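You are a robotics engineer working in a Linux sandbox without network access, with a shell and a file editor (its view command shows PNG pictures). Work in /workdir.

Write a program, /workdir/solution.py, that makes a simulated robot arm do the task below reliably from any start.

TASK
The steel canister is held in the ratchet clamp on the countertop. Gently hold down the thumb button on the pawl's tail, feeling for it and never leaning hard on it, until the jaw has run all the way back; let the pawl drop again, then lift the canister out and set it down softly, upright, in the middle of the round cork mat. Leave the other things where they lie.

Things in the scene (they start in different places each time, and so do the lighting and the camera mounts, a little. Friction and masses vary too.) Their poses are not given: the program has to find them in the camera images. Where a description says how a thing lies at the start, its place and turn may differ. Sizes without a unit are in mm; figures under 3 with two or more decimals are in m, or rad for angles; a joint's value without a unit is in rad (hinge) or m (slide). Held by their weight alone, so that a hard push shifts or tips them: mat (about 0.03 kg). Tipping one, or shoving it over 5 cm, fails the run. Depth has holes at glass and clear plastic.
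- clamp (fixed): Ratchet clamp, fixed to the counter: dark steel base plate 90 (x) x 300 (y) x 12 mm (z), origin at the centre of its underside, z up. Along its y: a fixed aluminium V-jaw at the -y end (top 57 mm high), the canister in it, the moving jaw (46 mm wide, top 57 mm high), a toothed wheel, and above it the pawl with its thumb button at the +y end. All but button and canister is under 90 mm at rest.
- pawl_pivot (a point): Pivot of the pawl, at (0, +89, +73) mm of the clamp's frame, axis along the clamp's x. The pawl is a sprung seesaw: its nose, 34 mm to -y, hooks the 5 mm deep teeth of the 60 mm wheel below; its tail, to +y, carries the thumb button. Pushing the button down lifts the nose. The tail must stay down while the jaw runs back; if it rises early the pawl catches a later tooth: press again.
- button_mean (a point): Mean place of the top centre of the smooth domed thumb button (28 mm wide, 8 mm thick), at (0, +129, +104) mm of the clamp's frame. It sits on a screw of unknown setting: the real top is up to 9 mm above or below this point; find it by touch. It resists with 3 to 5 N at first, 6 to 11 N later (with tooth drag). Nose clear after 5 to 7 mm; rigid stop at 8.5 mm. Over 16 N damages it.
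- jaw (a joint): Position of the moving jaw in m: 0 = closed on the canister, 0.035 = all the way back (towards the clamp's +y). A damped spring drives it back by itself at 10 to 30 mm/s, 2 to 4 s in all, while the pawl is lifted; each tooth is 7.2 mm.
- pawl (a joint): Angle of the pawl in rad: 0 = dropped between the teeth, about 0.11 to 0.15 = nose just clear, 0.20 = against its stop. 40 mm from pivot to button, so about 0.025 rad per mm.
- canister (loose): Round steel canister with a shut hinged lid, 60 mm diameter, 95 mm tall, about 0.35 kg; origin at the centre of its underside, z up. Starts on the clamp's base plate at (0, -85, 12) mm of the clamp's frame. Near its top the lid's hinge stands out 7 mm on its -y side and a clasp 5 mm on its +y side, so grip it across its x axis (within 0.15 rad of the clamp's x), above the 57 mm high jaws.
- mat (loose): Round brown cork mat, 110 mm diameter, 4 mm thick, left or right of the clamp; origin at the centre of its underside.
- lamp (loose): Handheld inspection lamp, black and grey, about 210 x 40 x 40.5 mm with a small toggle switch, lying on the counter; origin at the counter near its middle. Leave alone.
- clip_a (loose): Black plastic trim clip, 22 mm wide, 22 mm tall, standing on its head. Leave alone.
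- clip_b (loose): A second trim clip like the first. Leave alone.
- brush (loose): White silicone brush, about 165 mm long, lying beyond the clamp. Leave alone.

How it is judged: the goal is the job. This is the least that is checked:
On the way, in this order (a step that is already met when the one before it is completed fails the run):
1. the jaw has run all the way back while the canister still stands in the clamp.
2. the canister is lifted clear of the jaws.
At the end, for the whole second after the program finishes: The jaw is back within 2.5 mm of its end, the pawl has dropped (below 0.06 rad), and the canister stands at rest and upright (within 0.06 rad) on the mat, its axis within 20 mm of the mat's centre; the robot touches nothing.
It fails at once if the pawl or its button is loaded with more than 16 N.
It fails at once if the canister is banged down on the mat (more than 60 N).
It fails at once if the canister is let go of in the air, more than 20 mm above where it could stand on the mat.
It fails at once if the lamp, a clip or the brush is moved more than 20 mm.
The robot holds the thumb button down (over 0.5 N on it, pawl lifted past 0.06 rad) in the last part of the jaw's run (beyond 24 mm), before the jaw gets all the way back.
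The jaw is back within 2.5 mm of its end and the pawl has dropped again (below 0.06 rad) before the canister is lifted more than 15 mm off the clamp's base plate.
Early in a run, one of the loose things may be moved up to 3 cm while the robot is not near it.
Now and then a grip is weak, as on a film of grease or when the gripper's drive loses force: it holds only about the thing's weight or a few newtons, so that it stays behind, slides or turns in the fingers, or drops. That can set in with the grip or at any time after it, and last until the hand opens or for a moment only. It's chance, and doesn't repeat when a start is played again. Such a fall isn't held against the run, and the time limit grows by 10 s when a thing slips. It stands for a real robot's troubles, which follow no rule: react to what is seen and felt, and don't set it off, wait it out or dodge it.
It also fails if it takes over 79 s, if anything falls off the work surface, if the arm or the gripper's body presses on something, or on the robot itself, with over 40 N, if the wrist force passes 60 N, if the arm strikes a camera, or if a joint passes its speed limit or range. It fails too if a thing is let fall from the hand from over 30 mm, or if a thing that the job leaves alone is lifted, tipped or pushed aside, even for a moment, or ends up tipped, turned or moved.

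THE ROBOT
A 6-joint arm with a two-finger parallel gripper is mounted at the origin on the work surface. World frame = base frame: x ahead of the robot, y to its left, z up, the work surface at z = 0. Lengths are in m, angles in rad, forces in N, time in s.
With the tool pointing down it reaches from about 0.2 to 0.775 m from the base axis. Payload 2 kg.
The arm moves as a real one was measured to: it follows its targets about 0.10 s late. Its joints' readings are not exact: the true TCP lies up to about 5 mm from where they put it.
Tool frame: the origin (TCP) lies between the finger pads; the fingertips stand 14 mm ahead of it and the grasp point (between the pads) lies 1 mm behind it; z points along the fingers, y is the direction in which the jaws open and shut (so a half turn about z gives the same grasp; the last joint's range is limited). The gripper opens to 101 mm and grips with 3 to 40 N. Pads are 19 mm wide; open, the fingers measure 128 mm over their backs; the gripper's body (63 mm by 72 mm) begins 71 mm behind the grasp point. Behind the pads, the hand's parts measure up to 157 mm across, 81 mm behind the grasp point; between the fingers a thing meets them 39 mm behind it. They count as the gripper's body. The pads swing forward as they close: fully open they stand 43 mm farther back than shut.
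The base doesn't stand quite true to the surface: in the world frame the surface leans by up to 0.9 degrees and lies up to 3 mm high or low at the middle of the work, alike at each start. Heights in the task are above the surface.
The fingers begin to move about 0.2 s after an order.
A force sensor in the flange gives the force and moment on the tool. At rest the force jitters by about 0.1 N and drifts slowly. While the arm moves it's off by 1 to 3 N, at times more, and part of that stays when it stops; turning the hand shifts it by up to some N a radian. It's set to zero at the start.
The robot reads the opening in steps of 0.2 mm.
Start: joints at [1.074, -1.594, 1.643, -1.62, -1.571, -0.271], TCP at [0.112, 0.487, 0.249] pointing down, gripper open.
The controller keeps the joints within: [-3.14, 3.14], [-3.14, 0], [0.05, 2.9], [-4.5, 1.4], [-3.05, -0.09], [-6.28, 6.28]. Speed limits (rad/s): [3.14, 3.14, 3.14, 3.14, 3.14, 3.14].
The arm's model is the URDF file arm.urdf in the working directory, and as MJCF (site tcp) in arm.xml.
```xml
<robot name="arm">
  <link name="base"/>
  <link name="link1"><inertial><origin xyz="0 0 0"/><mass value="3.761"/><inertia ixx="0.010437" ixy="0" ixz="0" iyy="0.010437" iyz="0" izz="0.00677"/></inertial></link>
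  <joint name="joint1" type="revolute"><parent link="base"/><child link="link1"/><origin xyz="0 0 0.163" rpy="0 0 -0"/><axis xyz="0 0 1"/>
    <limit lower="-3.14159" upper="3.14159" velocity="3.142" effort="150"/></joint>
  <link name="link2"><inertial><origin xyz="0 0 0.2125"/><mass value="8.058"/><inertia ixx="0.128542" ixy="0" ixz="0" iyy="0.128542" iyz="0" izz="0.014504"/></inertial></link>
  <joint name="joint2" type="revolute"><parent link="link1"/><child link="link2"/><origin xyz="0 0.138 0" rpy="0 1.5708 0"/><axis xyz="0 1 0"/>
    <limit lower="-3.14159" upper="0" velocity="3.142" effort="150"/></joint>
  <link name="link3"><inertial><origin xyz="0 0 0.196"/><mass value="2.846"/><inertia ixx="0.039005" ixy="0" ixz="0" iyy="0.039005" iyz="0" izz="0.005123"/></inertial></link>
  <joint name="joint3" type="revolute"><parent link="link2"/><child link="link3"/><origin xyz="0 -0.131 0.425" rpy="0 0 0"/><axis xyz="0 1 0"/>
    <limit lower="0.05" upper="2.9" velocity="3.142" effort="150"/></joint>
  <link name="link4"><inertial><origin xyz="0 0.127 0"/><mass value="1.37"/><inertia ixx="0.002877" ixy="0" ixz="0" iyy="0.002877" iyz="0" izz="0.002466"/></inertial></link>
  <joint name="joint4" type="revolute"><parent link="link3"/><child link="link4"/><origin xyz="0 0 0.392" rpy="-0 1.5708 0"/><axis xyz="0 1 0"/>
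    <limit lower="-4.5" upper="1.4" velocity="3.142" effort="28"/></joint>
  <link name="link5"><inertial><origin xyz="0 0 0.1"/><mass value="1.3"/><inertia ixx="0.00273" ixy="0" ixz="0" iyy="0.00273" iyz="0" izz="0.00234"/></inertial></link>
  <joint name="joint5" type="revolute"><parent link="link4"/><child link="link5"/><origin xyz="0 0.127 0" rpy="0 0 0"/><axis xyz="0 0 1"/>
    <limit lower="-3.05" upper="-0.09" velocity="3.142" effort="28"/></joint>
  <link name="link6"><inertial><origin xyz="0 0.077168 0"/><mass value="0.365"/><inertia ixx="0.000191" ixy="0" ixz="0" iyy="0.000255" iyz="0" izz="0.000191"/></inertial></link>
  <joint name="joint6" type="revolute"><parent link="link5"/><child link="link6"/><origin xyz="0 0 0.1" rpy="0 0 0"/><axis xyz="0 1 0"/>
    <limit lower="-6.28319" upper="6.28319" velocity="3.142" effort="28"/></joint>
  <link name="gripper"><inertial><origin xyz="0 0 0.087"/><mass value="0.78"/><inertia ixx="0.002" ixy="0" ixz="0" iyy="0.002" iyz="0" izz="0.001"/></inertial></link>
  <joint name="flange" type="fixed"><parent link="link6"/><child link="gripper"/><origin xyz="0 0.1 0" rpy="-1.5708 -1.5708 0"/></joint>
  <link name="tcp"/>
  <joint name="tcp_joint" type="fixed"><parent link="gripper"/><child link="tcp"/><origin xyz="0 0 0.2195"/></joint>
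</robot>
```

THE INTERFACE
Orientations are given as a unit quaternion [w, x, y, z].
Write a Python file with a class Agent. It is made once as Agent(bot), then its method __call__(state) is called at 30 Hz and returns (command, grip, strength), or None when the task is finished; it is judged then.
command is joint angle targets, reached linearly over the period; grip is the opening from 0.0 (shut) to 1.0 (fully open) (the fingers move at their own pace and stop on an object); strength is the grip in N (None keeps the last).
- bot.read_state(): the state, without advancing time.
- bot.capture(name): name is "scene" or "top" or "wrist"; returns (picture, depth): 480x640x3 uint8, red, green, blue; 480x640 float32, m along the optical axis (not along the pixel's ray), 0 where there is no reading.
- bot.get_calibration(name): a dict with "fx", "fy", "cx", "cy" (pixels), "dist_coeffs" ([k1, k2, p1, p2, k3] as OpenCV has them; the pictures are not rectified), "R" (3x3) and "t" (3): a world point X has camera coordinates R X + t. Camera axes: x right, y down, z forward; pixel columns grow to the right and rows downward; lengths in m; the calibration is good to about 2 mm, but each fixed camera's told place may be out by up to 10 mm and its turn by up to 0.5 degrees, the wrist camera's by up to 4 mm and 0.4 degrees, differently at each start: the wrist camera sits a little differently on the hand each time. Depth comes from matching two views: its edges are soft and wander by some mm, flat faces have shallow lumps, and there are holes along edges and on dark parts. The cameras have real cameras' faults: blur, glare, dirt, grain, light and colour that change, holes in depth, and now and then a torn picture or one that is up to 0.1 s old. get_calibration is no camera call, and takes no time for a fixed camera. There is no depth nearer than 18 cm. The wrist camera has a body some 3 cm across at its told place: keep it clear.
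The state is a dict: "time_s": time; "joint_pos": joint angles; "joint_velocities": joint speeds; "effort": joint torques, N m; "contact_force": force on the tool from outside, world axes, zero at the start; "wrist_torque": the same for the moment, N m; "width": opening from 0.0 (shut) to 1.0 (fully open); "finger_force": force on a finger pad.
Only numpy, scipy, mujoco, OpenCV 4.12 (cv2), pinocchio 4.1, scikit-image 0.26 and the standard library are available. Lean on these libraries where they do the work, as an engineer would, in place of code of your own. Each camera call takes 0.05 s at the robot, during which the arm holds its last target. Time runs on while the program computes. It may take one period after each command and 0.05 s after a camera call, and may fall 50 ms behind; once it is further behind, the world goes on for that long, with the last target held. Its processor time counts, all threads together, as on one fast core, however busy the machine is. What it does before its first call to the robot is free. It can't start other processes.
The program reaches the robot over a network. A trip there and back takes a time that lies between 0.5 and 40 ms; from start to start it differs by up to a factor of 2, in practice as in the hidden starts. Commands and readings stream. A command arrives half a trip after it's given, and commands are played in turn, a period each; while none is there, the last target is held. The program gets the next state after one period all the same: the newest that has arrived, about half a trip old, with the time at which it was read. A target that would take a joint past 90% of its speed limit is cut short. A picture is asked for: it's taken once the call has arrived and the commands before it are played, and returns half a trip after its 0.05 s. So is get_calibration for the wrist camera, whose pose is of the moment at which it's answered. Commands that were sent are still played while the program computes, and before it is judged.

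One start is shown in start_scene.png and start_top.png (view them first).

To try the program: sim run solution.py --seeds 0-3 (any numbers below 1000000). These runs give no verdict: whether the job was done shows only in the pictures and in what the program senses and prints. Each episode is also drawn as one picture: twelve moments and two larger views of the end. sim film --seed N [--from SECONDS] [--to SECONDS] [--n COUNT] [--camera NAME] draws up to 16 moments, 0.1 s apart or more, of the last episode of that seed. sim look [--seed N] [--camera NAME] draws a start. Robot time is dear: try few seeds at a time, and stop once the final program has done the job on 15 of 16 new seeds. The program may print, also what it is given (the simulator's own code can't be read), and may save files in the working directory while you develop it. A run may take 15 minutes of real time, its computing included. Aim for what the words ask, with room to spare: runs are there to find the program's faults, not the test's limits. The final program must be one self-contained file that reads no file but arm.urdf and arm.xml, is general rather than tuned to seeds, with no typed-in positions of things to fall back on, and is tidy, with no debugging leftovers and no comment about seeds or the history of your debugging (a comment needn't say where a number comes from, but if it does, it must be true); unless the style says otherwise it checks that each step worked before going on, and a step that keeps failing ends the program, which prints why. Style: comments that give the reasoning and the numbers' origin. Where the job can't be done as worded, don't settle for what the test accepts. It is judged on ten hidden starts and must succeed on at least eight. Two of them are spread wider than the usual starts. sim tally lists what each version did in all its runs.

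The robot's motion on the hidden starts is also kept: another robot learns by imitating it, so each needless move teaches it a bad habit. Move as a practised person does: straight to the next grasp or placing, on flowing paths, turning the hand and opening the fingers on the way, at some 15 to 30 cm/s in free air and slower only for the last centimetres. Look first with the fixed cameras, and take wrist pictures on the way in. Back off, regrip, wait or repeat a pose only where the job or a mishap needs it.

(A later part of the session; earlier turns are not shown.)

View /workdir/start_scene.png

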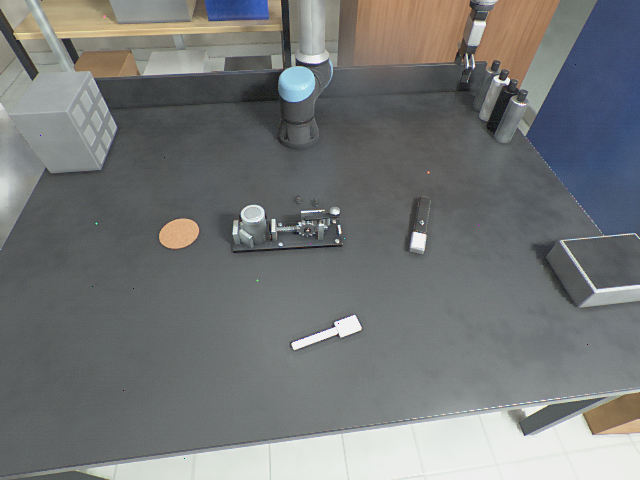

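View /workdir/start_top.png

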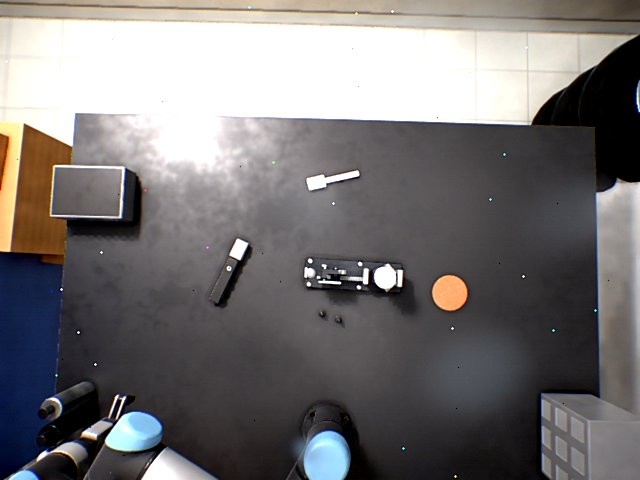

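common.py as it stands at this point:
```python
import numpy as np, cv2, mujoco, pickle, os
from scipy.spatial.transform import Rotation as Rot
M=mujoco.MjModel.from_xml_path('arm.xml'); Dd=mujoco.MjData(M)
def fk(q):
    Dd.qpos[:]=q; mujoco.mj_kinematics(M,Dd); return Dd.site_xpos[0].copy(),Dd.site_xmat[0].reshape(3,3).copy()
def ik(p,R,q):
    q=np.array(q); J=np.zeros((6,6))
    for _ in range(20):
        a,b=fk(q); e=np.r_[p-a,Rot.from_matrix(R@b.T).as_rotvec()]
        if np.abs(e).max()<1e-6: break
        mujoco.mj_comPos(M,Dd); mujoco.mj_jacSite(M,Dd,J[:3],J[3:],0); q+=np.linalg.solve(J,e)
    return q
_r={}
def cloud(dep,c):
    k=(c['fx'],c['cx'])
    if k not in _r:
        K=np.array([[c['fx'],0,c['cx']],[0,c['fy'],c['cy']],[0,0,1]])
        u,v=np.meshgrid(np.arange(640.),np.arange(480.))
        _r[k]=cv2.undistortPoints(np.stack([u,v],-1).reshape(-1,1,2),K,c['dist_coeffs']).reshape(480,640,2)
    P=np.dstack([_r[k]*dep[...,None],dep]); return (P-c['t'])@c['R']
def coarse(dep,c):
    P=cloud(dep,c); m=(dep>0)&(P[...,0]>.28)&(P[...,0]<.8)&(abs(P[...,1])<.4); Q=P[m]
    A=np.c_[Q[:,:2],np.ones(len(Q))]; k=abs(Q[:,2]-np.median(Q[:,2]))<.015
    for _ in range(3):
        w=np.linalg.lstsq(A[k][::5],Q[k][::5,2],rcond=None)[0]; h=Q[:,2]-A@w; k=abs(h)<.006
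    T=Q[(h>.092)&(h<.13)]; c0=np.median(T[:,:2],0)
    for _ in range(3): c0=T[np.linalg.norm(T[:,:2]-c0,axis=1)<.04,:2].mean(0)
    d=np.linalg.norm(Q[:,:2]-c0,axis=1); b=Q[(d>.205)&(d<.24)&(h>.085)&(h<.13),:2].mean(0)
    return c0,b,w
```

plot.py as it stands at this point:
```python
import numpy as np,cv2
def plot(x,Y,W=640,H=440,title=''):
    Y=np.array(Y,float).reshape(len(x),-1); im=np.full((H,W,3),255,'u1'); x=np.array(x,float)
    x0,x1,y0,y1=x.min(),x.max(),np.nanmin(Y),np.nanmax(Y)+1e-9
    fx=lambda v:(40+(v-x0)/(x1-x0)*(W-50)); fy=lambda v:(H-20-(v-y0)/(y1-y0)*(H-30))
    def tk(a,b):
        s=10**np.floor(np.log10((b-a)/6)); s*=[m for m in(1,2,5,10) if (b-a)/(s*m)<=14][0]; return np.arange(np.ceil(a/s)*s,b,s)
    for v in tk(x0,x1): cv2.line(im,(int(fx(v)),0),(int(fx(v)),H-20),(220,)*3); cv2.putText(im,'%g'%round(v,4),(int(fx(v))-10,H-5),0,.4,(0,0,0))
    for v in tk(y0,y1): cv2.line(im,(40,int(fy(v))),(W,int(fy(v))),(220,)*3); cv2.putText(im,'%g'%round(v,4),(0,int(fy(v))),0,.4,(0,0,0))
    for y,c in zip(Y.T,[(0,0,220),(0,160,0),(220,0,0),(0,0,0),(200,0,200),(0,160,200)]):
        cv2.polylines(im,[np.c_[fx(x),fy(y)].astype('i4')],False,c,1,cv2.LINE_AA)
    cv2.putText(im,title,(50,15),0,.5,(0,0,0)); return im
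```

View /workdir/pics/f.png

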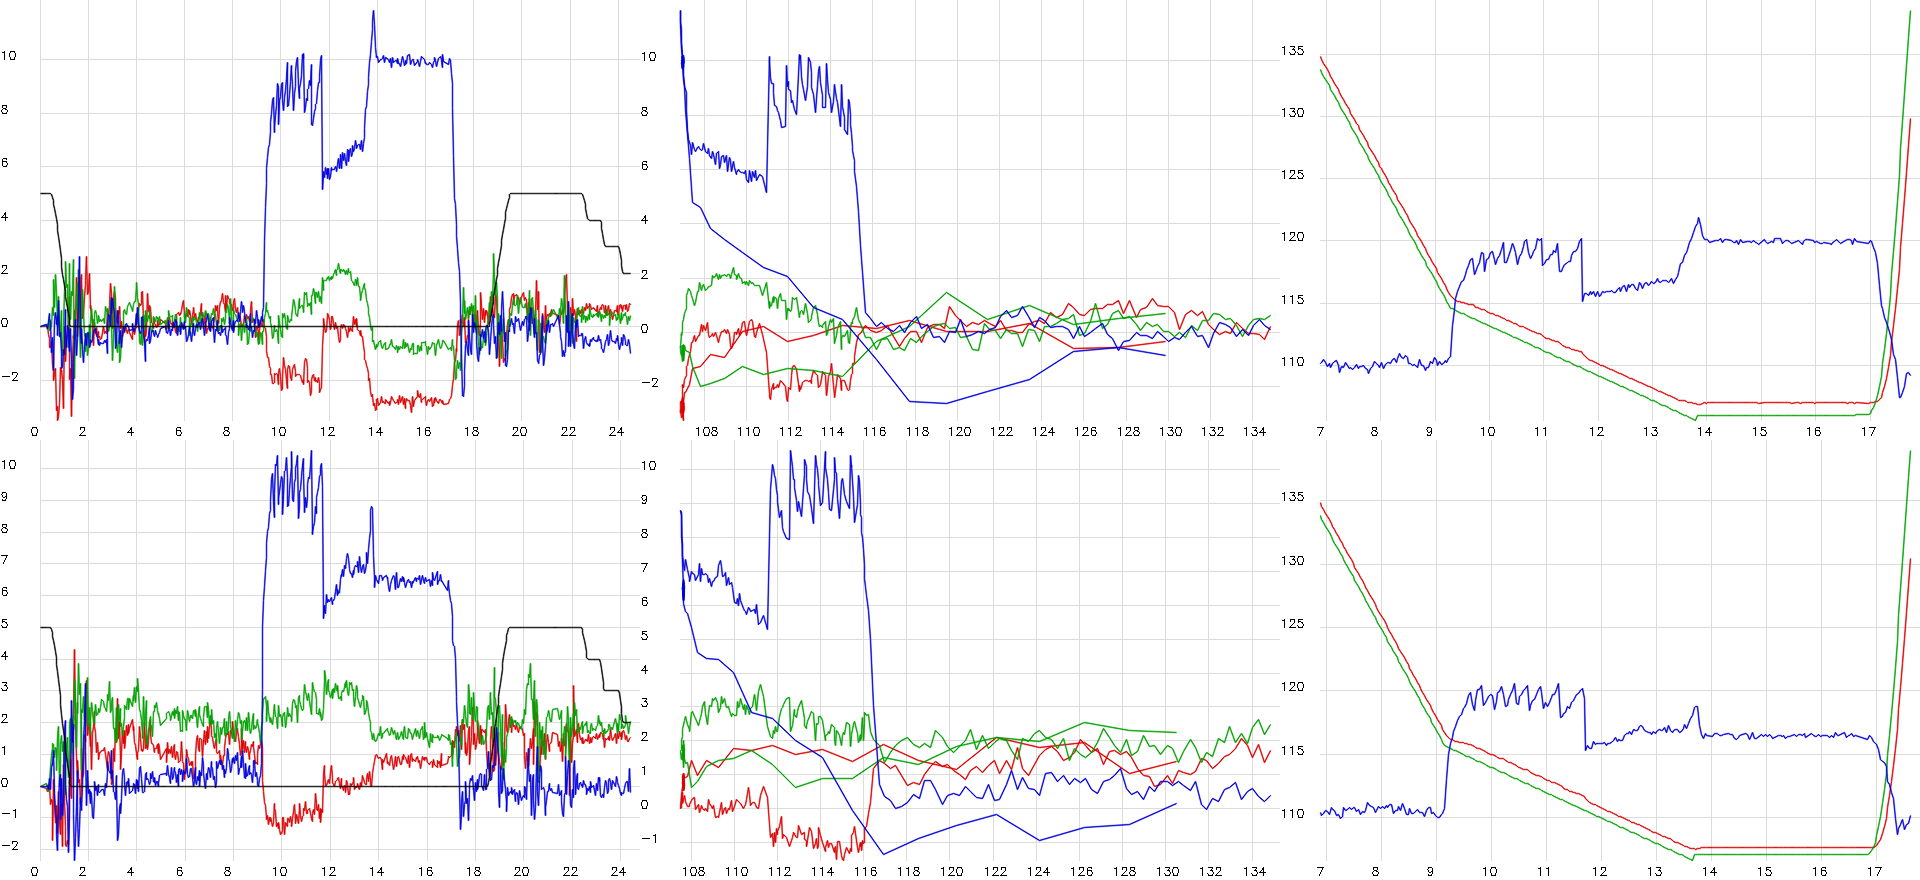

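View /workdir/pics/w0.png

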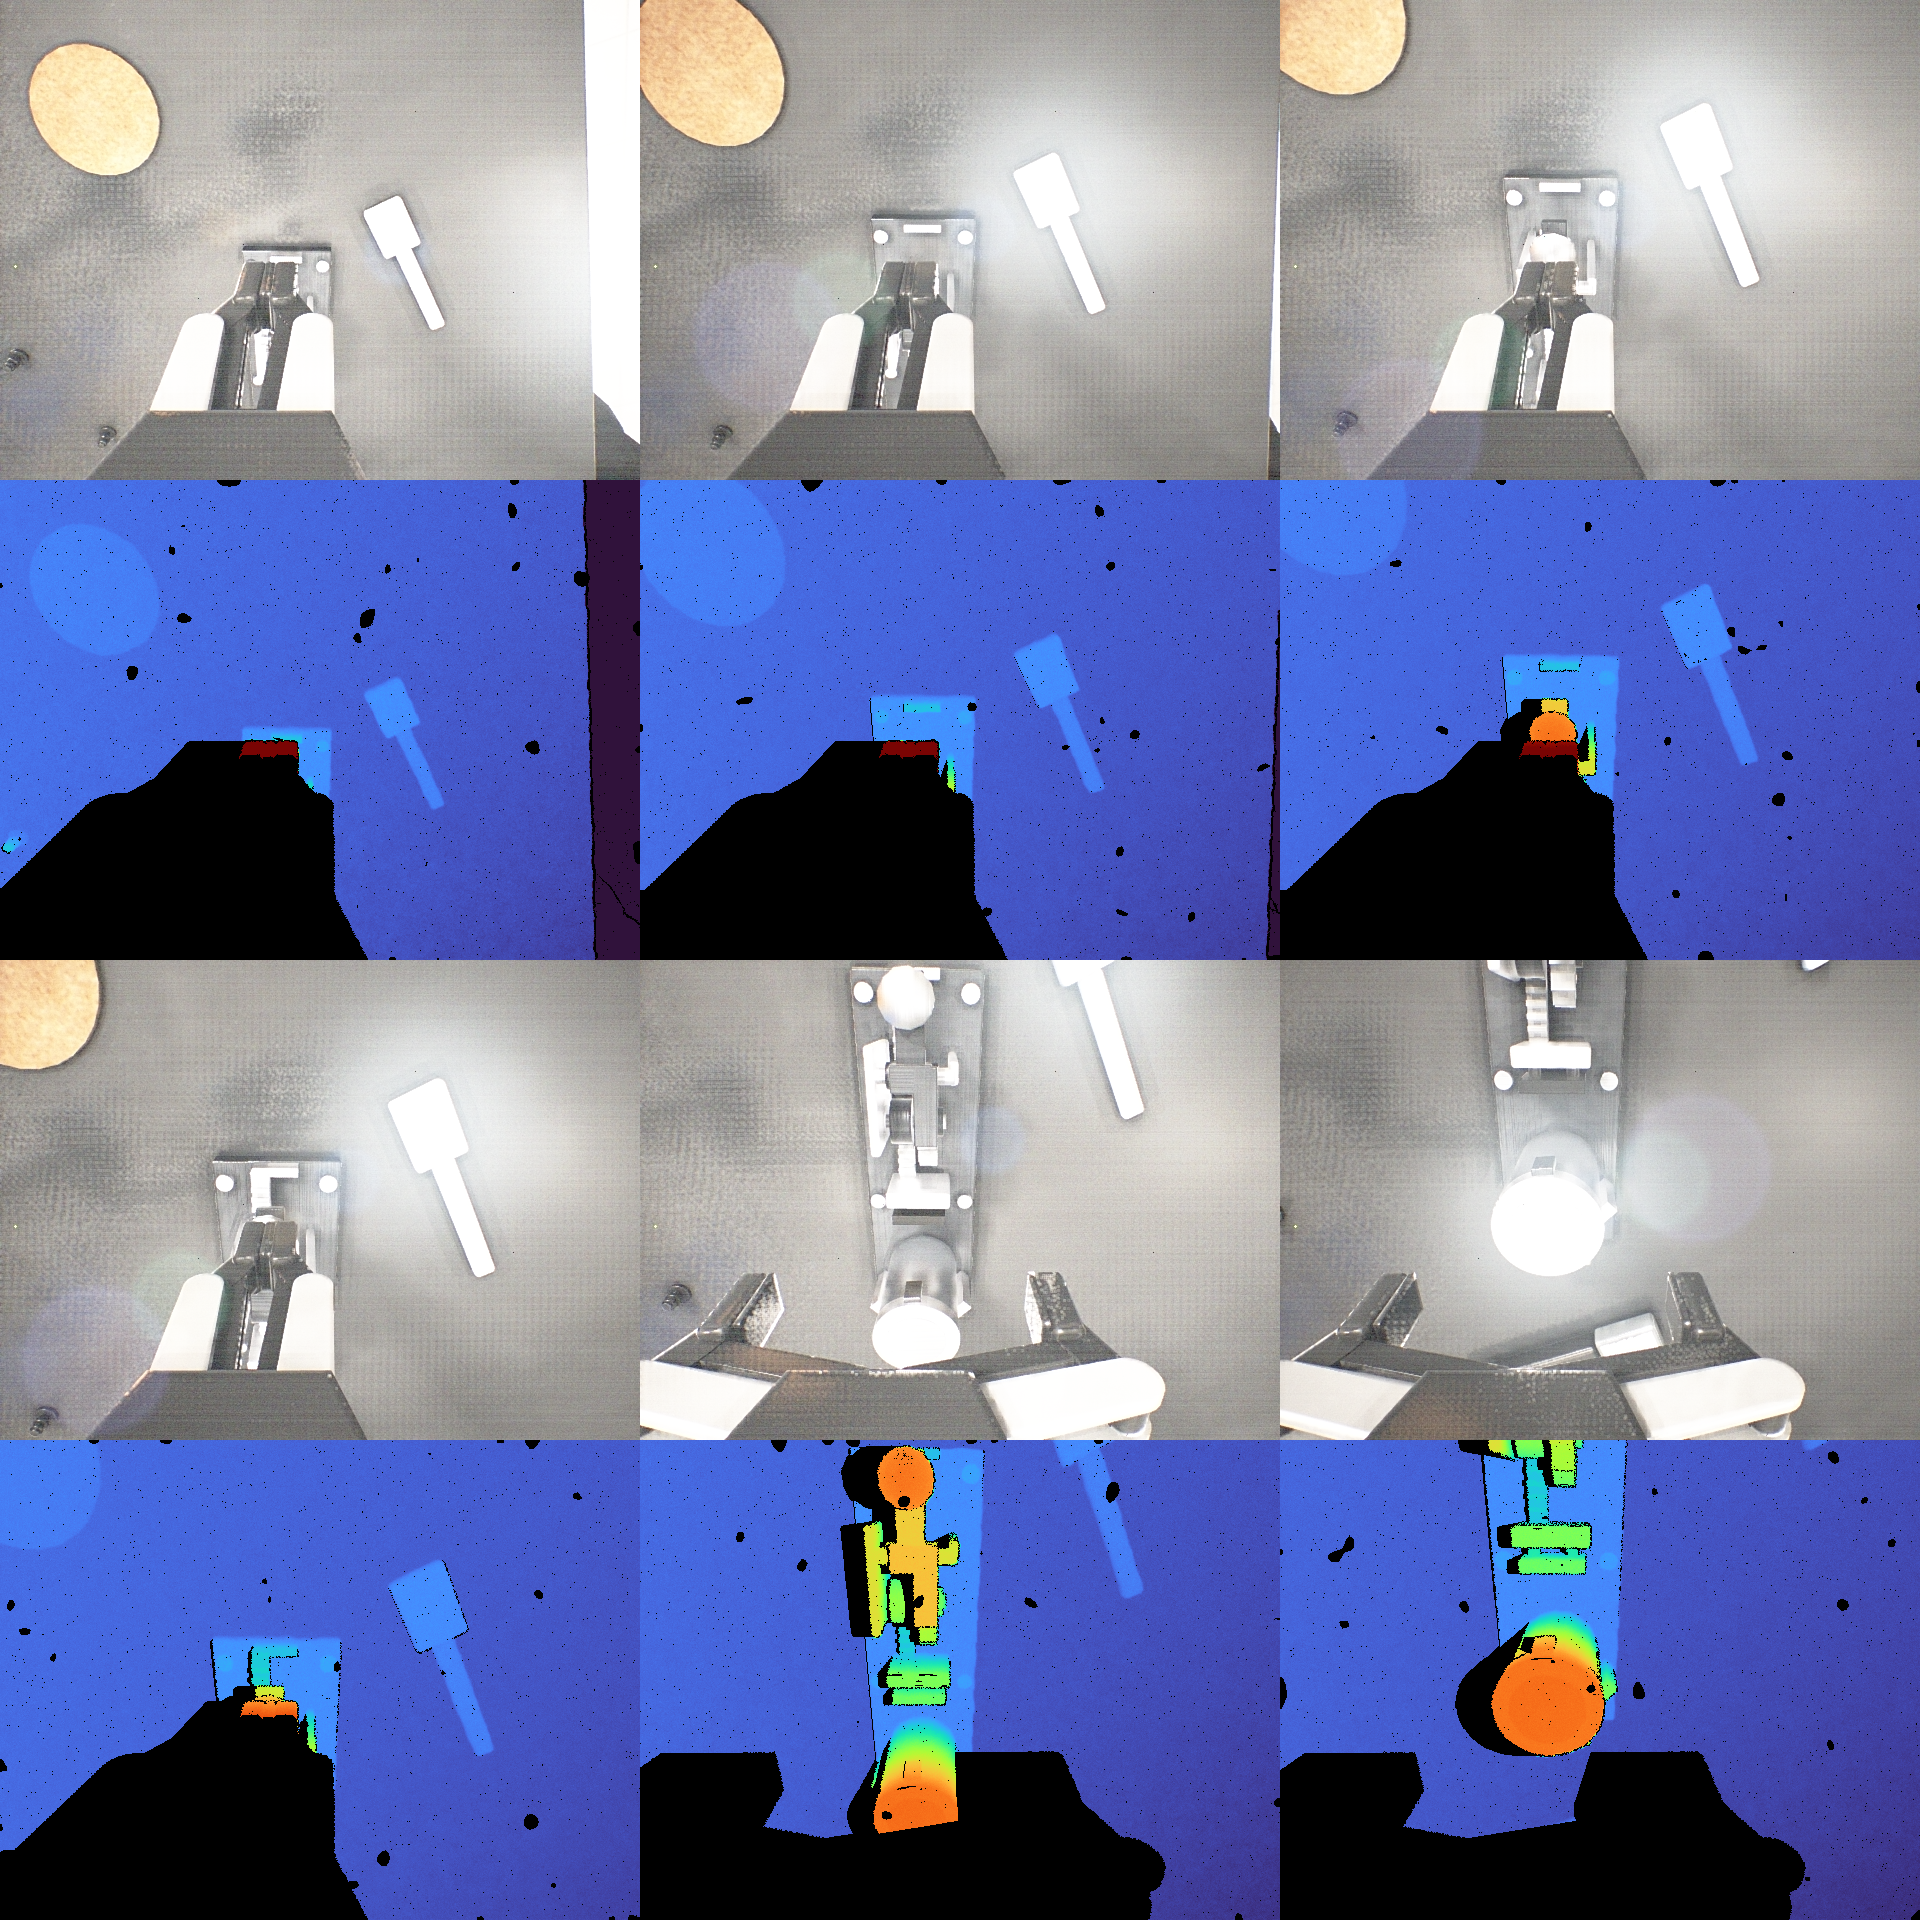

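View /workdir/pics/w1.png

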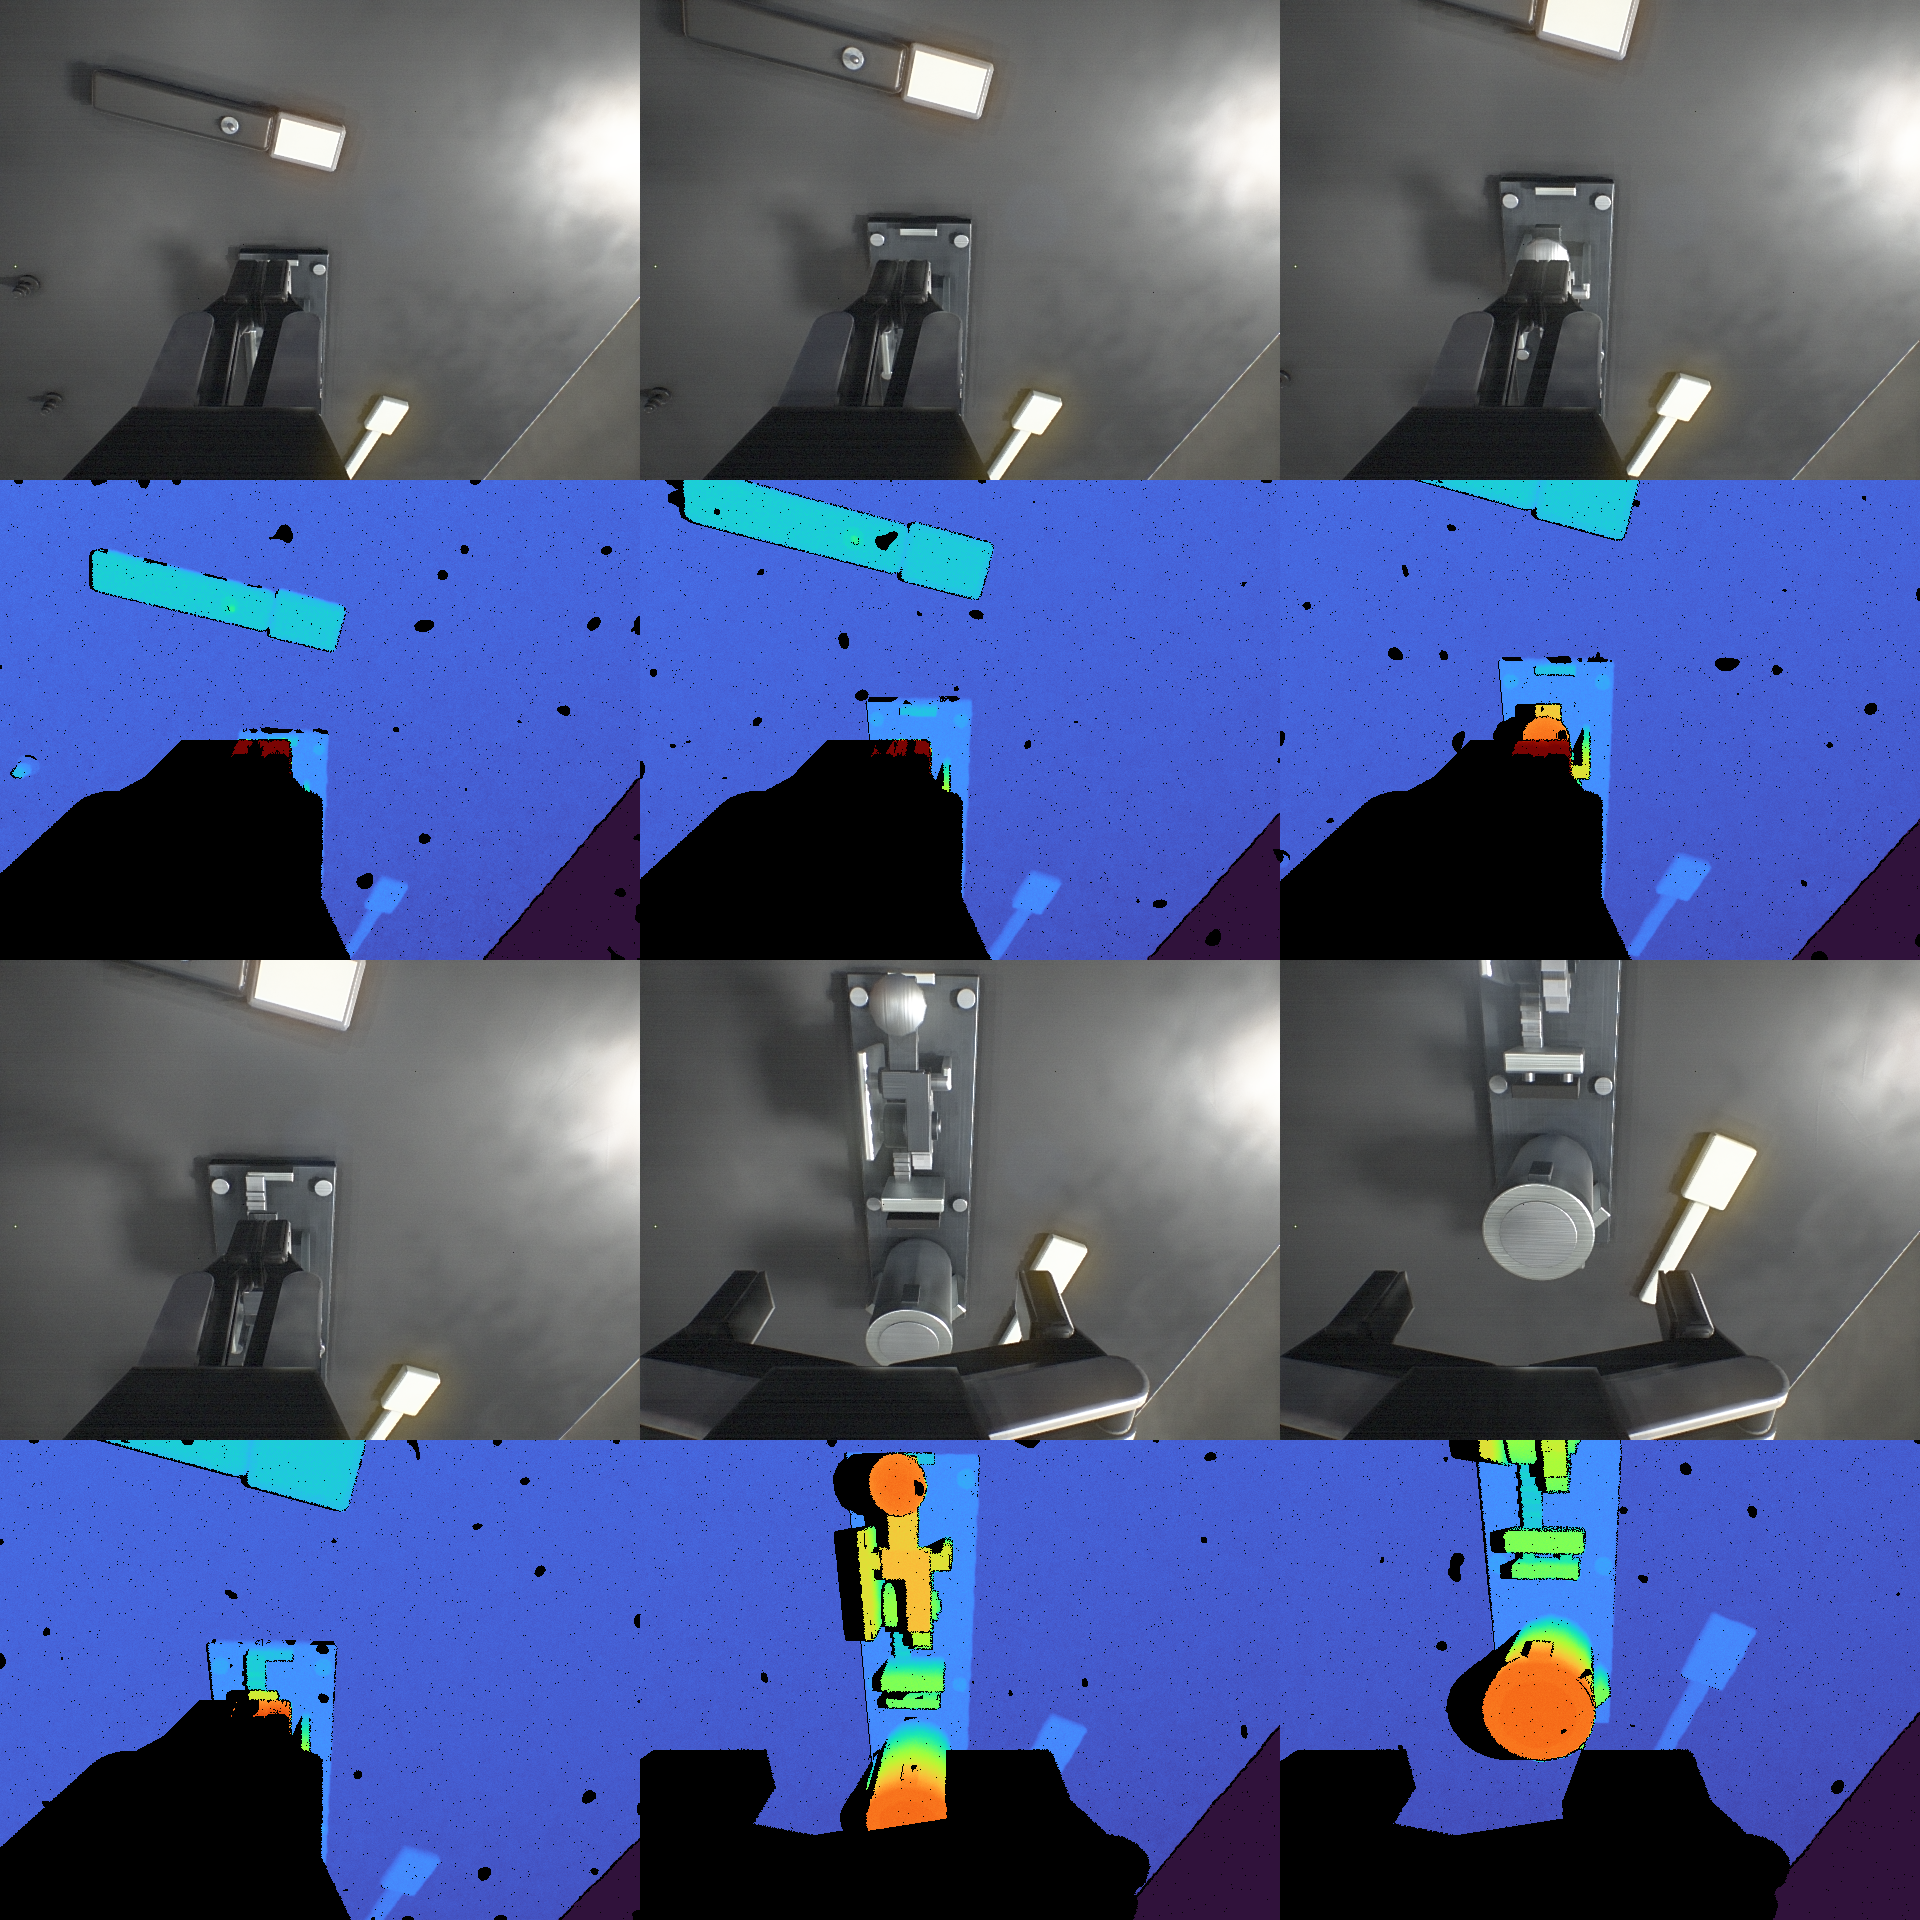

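```bash
cd /workdir; cat > v2.py <<'E'
from common import *
import glob
from plot import plot
out=[];pl=[]
def plane(P,m):
    Q=P[m];A=np.c_[Q[:,:2],np.ones(len(Q))]; k=abs(Q[:,2]-np.median(Q[:,2]))<.01
    for _ in range(4):
        w=np.linalg.lstsq(A[k][::5],Q[k][::5,2],rcond=None)[0]; k=abs(Q[:,2]-A@w)<.002
    return w
for f in sorted(glob.glob('data/p1_*')):
    log,pics=pickle.load(open(f,'rb'))
    c,b,w=coarse(pics[1][3],pics[1][4]); ey=(b-c)/np.linalg.norm(b-c); ex=np.array([ey[1],-ey[0]])
    print(f,'scene',c,b,w,'top',coarse(pics[0][3],pics[0][4]))
    prof=[];ys=np.arange(-70,30,1.)
    for p in pics:
        if p[0]!='scene':continue
        P=cloud(p[3],p[4]);h=(P[...,2]-P[...,:2]@w[:2]-w[2])*1e3;x=(P[...,:2]-c)@ex*1e3;y=(P[...,:2]-c)@ey*1e3-85
        m=(p[3]>0)&(abs(x)<20)&(h>42)&(h<70)&(y>-80)&(y<40)
        prof.append([np.exp(-.5*((y[m]-a)/2)**2).sum() for a in ys])
    prof=np.array(prof); pl.append(np.hstack([plot(ys,prof[[0,1]].T),plot(ys,prof[2:8].T),plot(ys,prof[8:].T)]))
    ims=[]
    for p in pics:
        if p[0]!='wrist':continue
        P=cloud(p[3],p[4]);tp,R=fk(p[5]['joint_pos']);T=(P-tp)@R*1e3
        m=(p[3]>0)&(np.linalg.norm(T-[0,0,10],axis=2)<22)
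        ww=plane(P,p[3]>0)
        s='%s plane %s z@clamp %.1f'%(p[1],ww.round(4),1e3*(ww@np.r_[(b+c)/2,1]))
        if p[1] in('far','mid','hover'): s+=' tip '+str(np.percentile(T[m],[2,50,98],axis=0).T.round(1).tolist())
        h=(P[...,2]-P[...,:2]@ww[:2]-ww[2])*1e3;x=(P[...,:2]-c)@ex*1e3;y=(P[...,:2]-c)@ey*1e3-85
        for nm,yy,r in(('can',-85,45),('but',129,25)):
            m=(p[3]>0)&(np.hypot(x,y-yy)<r)&(h>92)&(h<118)
            if m.sum()>200:
                top=np.percentile(h[m],80);m&=h>top-4
                s+='\n     %s top %.1f z %.1f x %s y %s'%(nm,top,1e3*np.percentile(P[m][:,2],95),np.percentile(x[m],[.5,99.5]).round(1),np.percentile(y[m],[.5,99.5]).round(1))
        print(s)
        if p[1] in('hover','hold','c_far','c_hover','g0.6'):
            m=(p[3]>0)&(abs(x)<59)&(abs(y)<159);o=np.argsort(h[m]);im=np.zeros((960,360),'u1')
            for dx in(0,1):
              for dy in (0,1): im[(480-y[m][o]*3).astype(int)+dy,(x[m][o]*3+180).astype(int)+dx]=np.clip(h[m][o]*2+15,1,255)
            z=cv2.applyColorMap(im,cv2.COLORMAP_TURBO);z[im==0]=0
            for yy in range(-150,151,10): cv2.putText(z,'-%d'%yy if yy>=0 else '%d'%yy,(0,484-yy*3),0,.35,(255,255,255))
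            ims.append(z)
    out.append(np.hstack(ims))
cv2.imwrite('pics/a.png',np.vstack(pl));cv2.imwrite('pics/b.png',np.vstack(out))
E
python3 v2.py
```

View /workdir/pics/a.png

View /workdir/pics/b.png

```text
data/p1_599.pkl scene [ 0.59715658 -0.09168483] [0.66580331 0.11019858] [-0.00393548  0.01843256  0.01076629] top (array([ 0.59904891, -0.08947169]), array([0.67309181, 0.112634  ]), array([8.14540687e-05, 1.42397432e-02, 3.56158328e-03]))
start plane [-0.0057  0.0049 -0.0005] z@clamp -4.0
far plane [-0.0099  0.0104  0.0036] z@clamp -2.5 tip [[5.8, 8.9, 9.7], [-12.6, -0.1, 12.7], [-2.7, 3.2, 13.2]]
mid plane [-0.0102  0.0108  0.0035] z@clamp -2.8 tip [[3.9, 8.8, 9.7], [-12.8, 0.0, 12.9], [-2.6, 3.4, 15.4]]
hover plane [-0.0102  0.0111  0.0034] z@clamp -3.0 tip [[5.4, 8.9, 9.9], [-12.4, 0.2, 12.9], [-2.7, 3.1, 12.1]]
     but top 104.4 z 103.4 x [-12.8  12.9] y [121.5 137.7]
hold plane [-0.0105  0.0112  0.0035] z@clamp -3.0
     but top 109.7 z 109.6 x [-9.  16.6] y [143.2 146.5]
c_far plane [-0.0105  0.0124  0.003 ] z@clamp -3.5
     can top 108.6 z 105.1 x [-33.5  23.9] y [-99.9 -58.5]
     but top 104.5 z 102.9 x [-11.7  13.1] y [112.1 137.1]
c_hover plane [-0.0104  0.0135  0.0028] z@clamp -3.7
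     can top 108.7 z 104.8 x [-32.5  25.3] y [-117.4  -58.9]
g0.8 plane [-0.0104  0.0135  0.0027] z@clamp -3.8
     can top 108.8 z 104.8 x [-32.9  25.2] y [-118.1  -59.1]
g0.6 plane [-0.0105  0.0134  0.0027] z@clamp -3.8
     can top 108.8 z 104.8 x [-33.   24.5] y [-118.1  -59.9]
g0.4 plane [-0.0104  0.0135  0.0027] z@clamp -3.8
     can top 108.8 z 104.7 x [-33.   25.2] y [-118.2  -58.8]
data/p1_644.pkl scene [ 0.66321533 -0.01060003] [0.59357306 0.19297281] [ 0.00295806  0.01621815 -0.00758071] top (array([0.64458011, 0.00366408]), array([0.58004927, 0.20721533]), array([-0.00016315,  0.01926986, -0.00511657]))
start plane [-0.0018  0.0038 -0.0009] z@clamp -1.7
far plane [-0.005   0.0066 -0.0001] z@clamp -2.6 tip [[1.2, 9.4, 10.5], [-16.3, -1.0, 9.2], [-2.4, 3.9, 18.7]]
mid plane [-0.0053  0.0071 -0.0001] z@clamp -2.8 tip [[2.3, 9.0, 10.3], [-16.2, -2.4, 9.2], [-2.4, 3.1, 17.2]]
hover plane [-0.0054  0.0075 -0.0002] z@clamp -2.9 tip [[-0.1, 9.2, 10.2], [-16.2, -3.3, 9.1], [-2.3, 3.9, 17.1]]
     but top 104.1 z 103.7 x [-24.2   2.8] y [126.9 143.6]
hold plane [-0.0056  0.0075 -0.0001] z@clamp -2.9
c_far plane [-0.0056  0.0087 -0.0004] z@clamp -3.2
     can top 108.4 z 105.1 x [-44.3   9.3] y [-88.4 -52.8]
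     but top 104.6 z 103.6 x [-23.2   1.4] y [118.2 142.7]
c_hover plane [-0.0057  0.0097 -0.0004] z@clamp -3.1
     can top 108.6 z 105.1 x [-43.9  13.3] y [-112.2  -53.2]
g0.8 plane [-0.0058  0.0098 -0.0005] z@clamp -3.2
     can top 108.7 z 105.1 x [-43.8  12.8] y [-112.2  -53.2]
g0.6 plane [-0.0058  0.0096 -0.0005] z@clamp -3.2
     can top 108.7 z 105.1 x [-43.8  12.6] y [-112.4  -53.4]
g0.4 plane [-0.0057  0.0097 -0.0005] z@clamp -3.2
     can top 108.7 z 105.1 x [-43.8  13.1] y [-112.1  -53.2]
```

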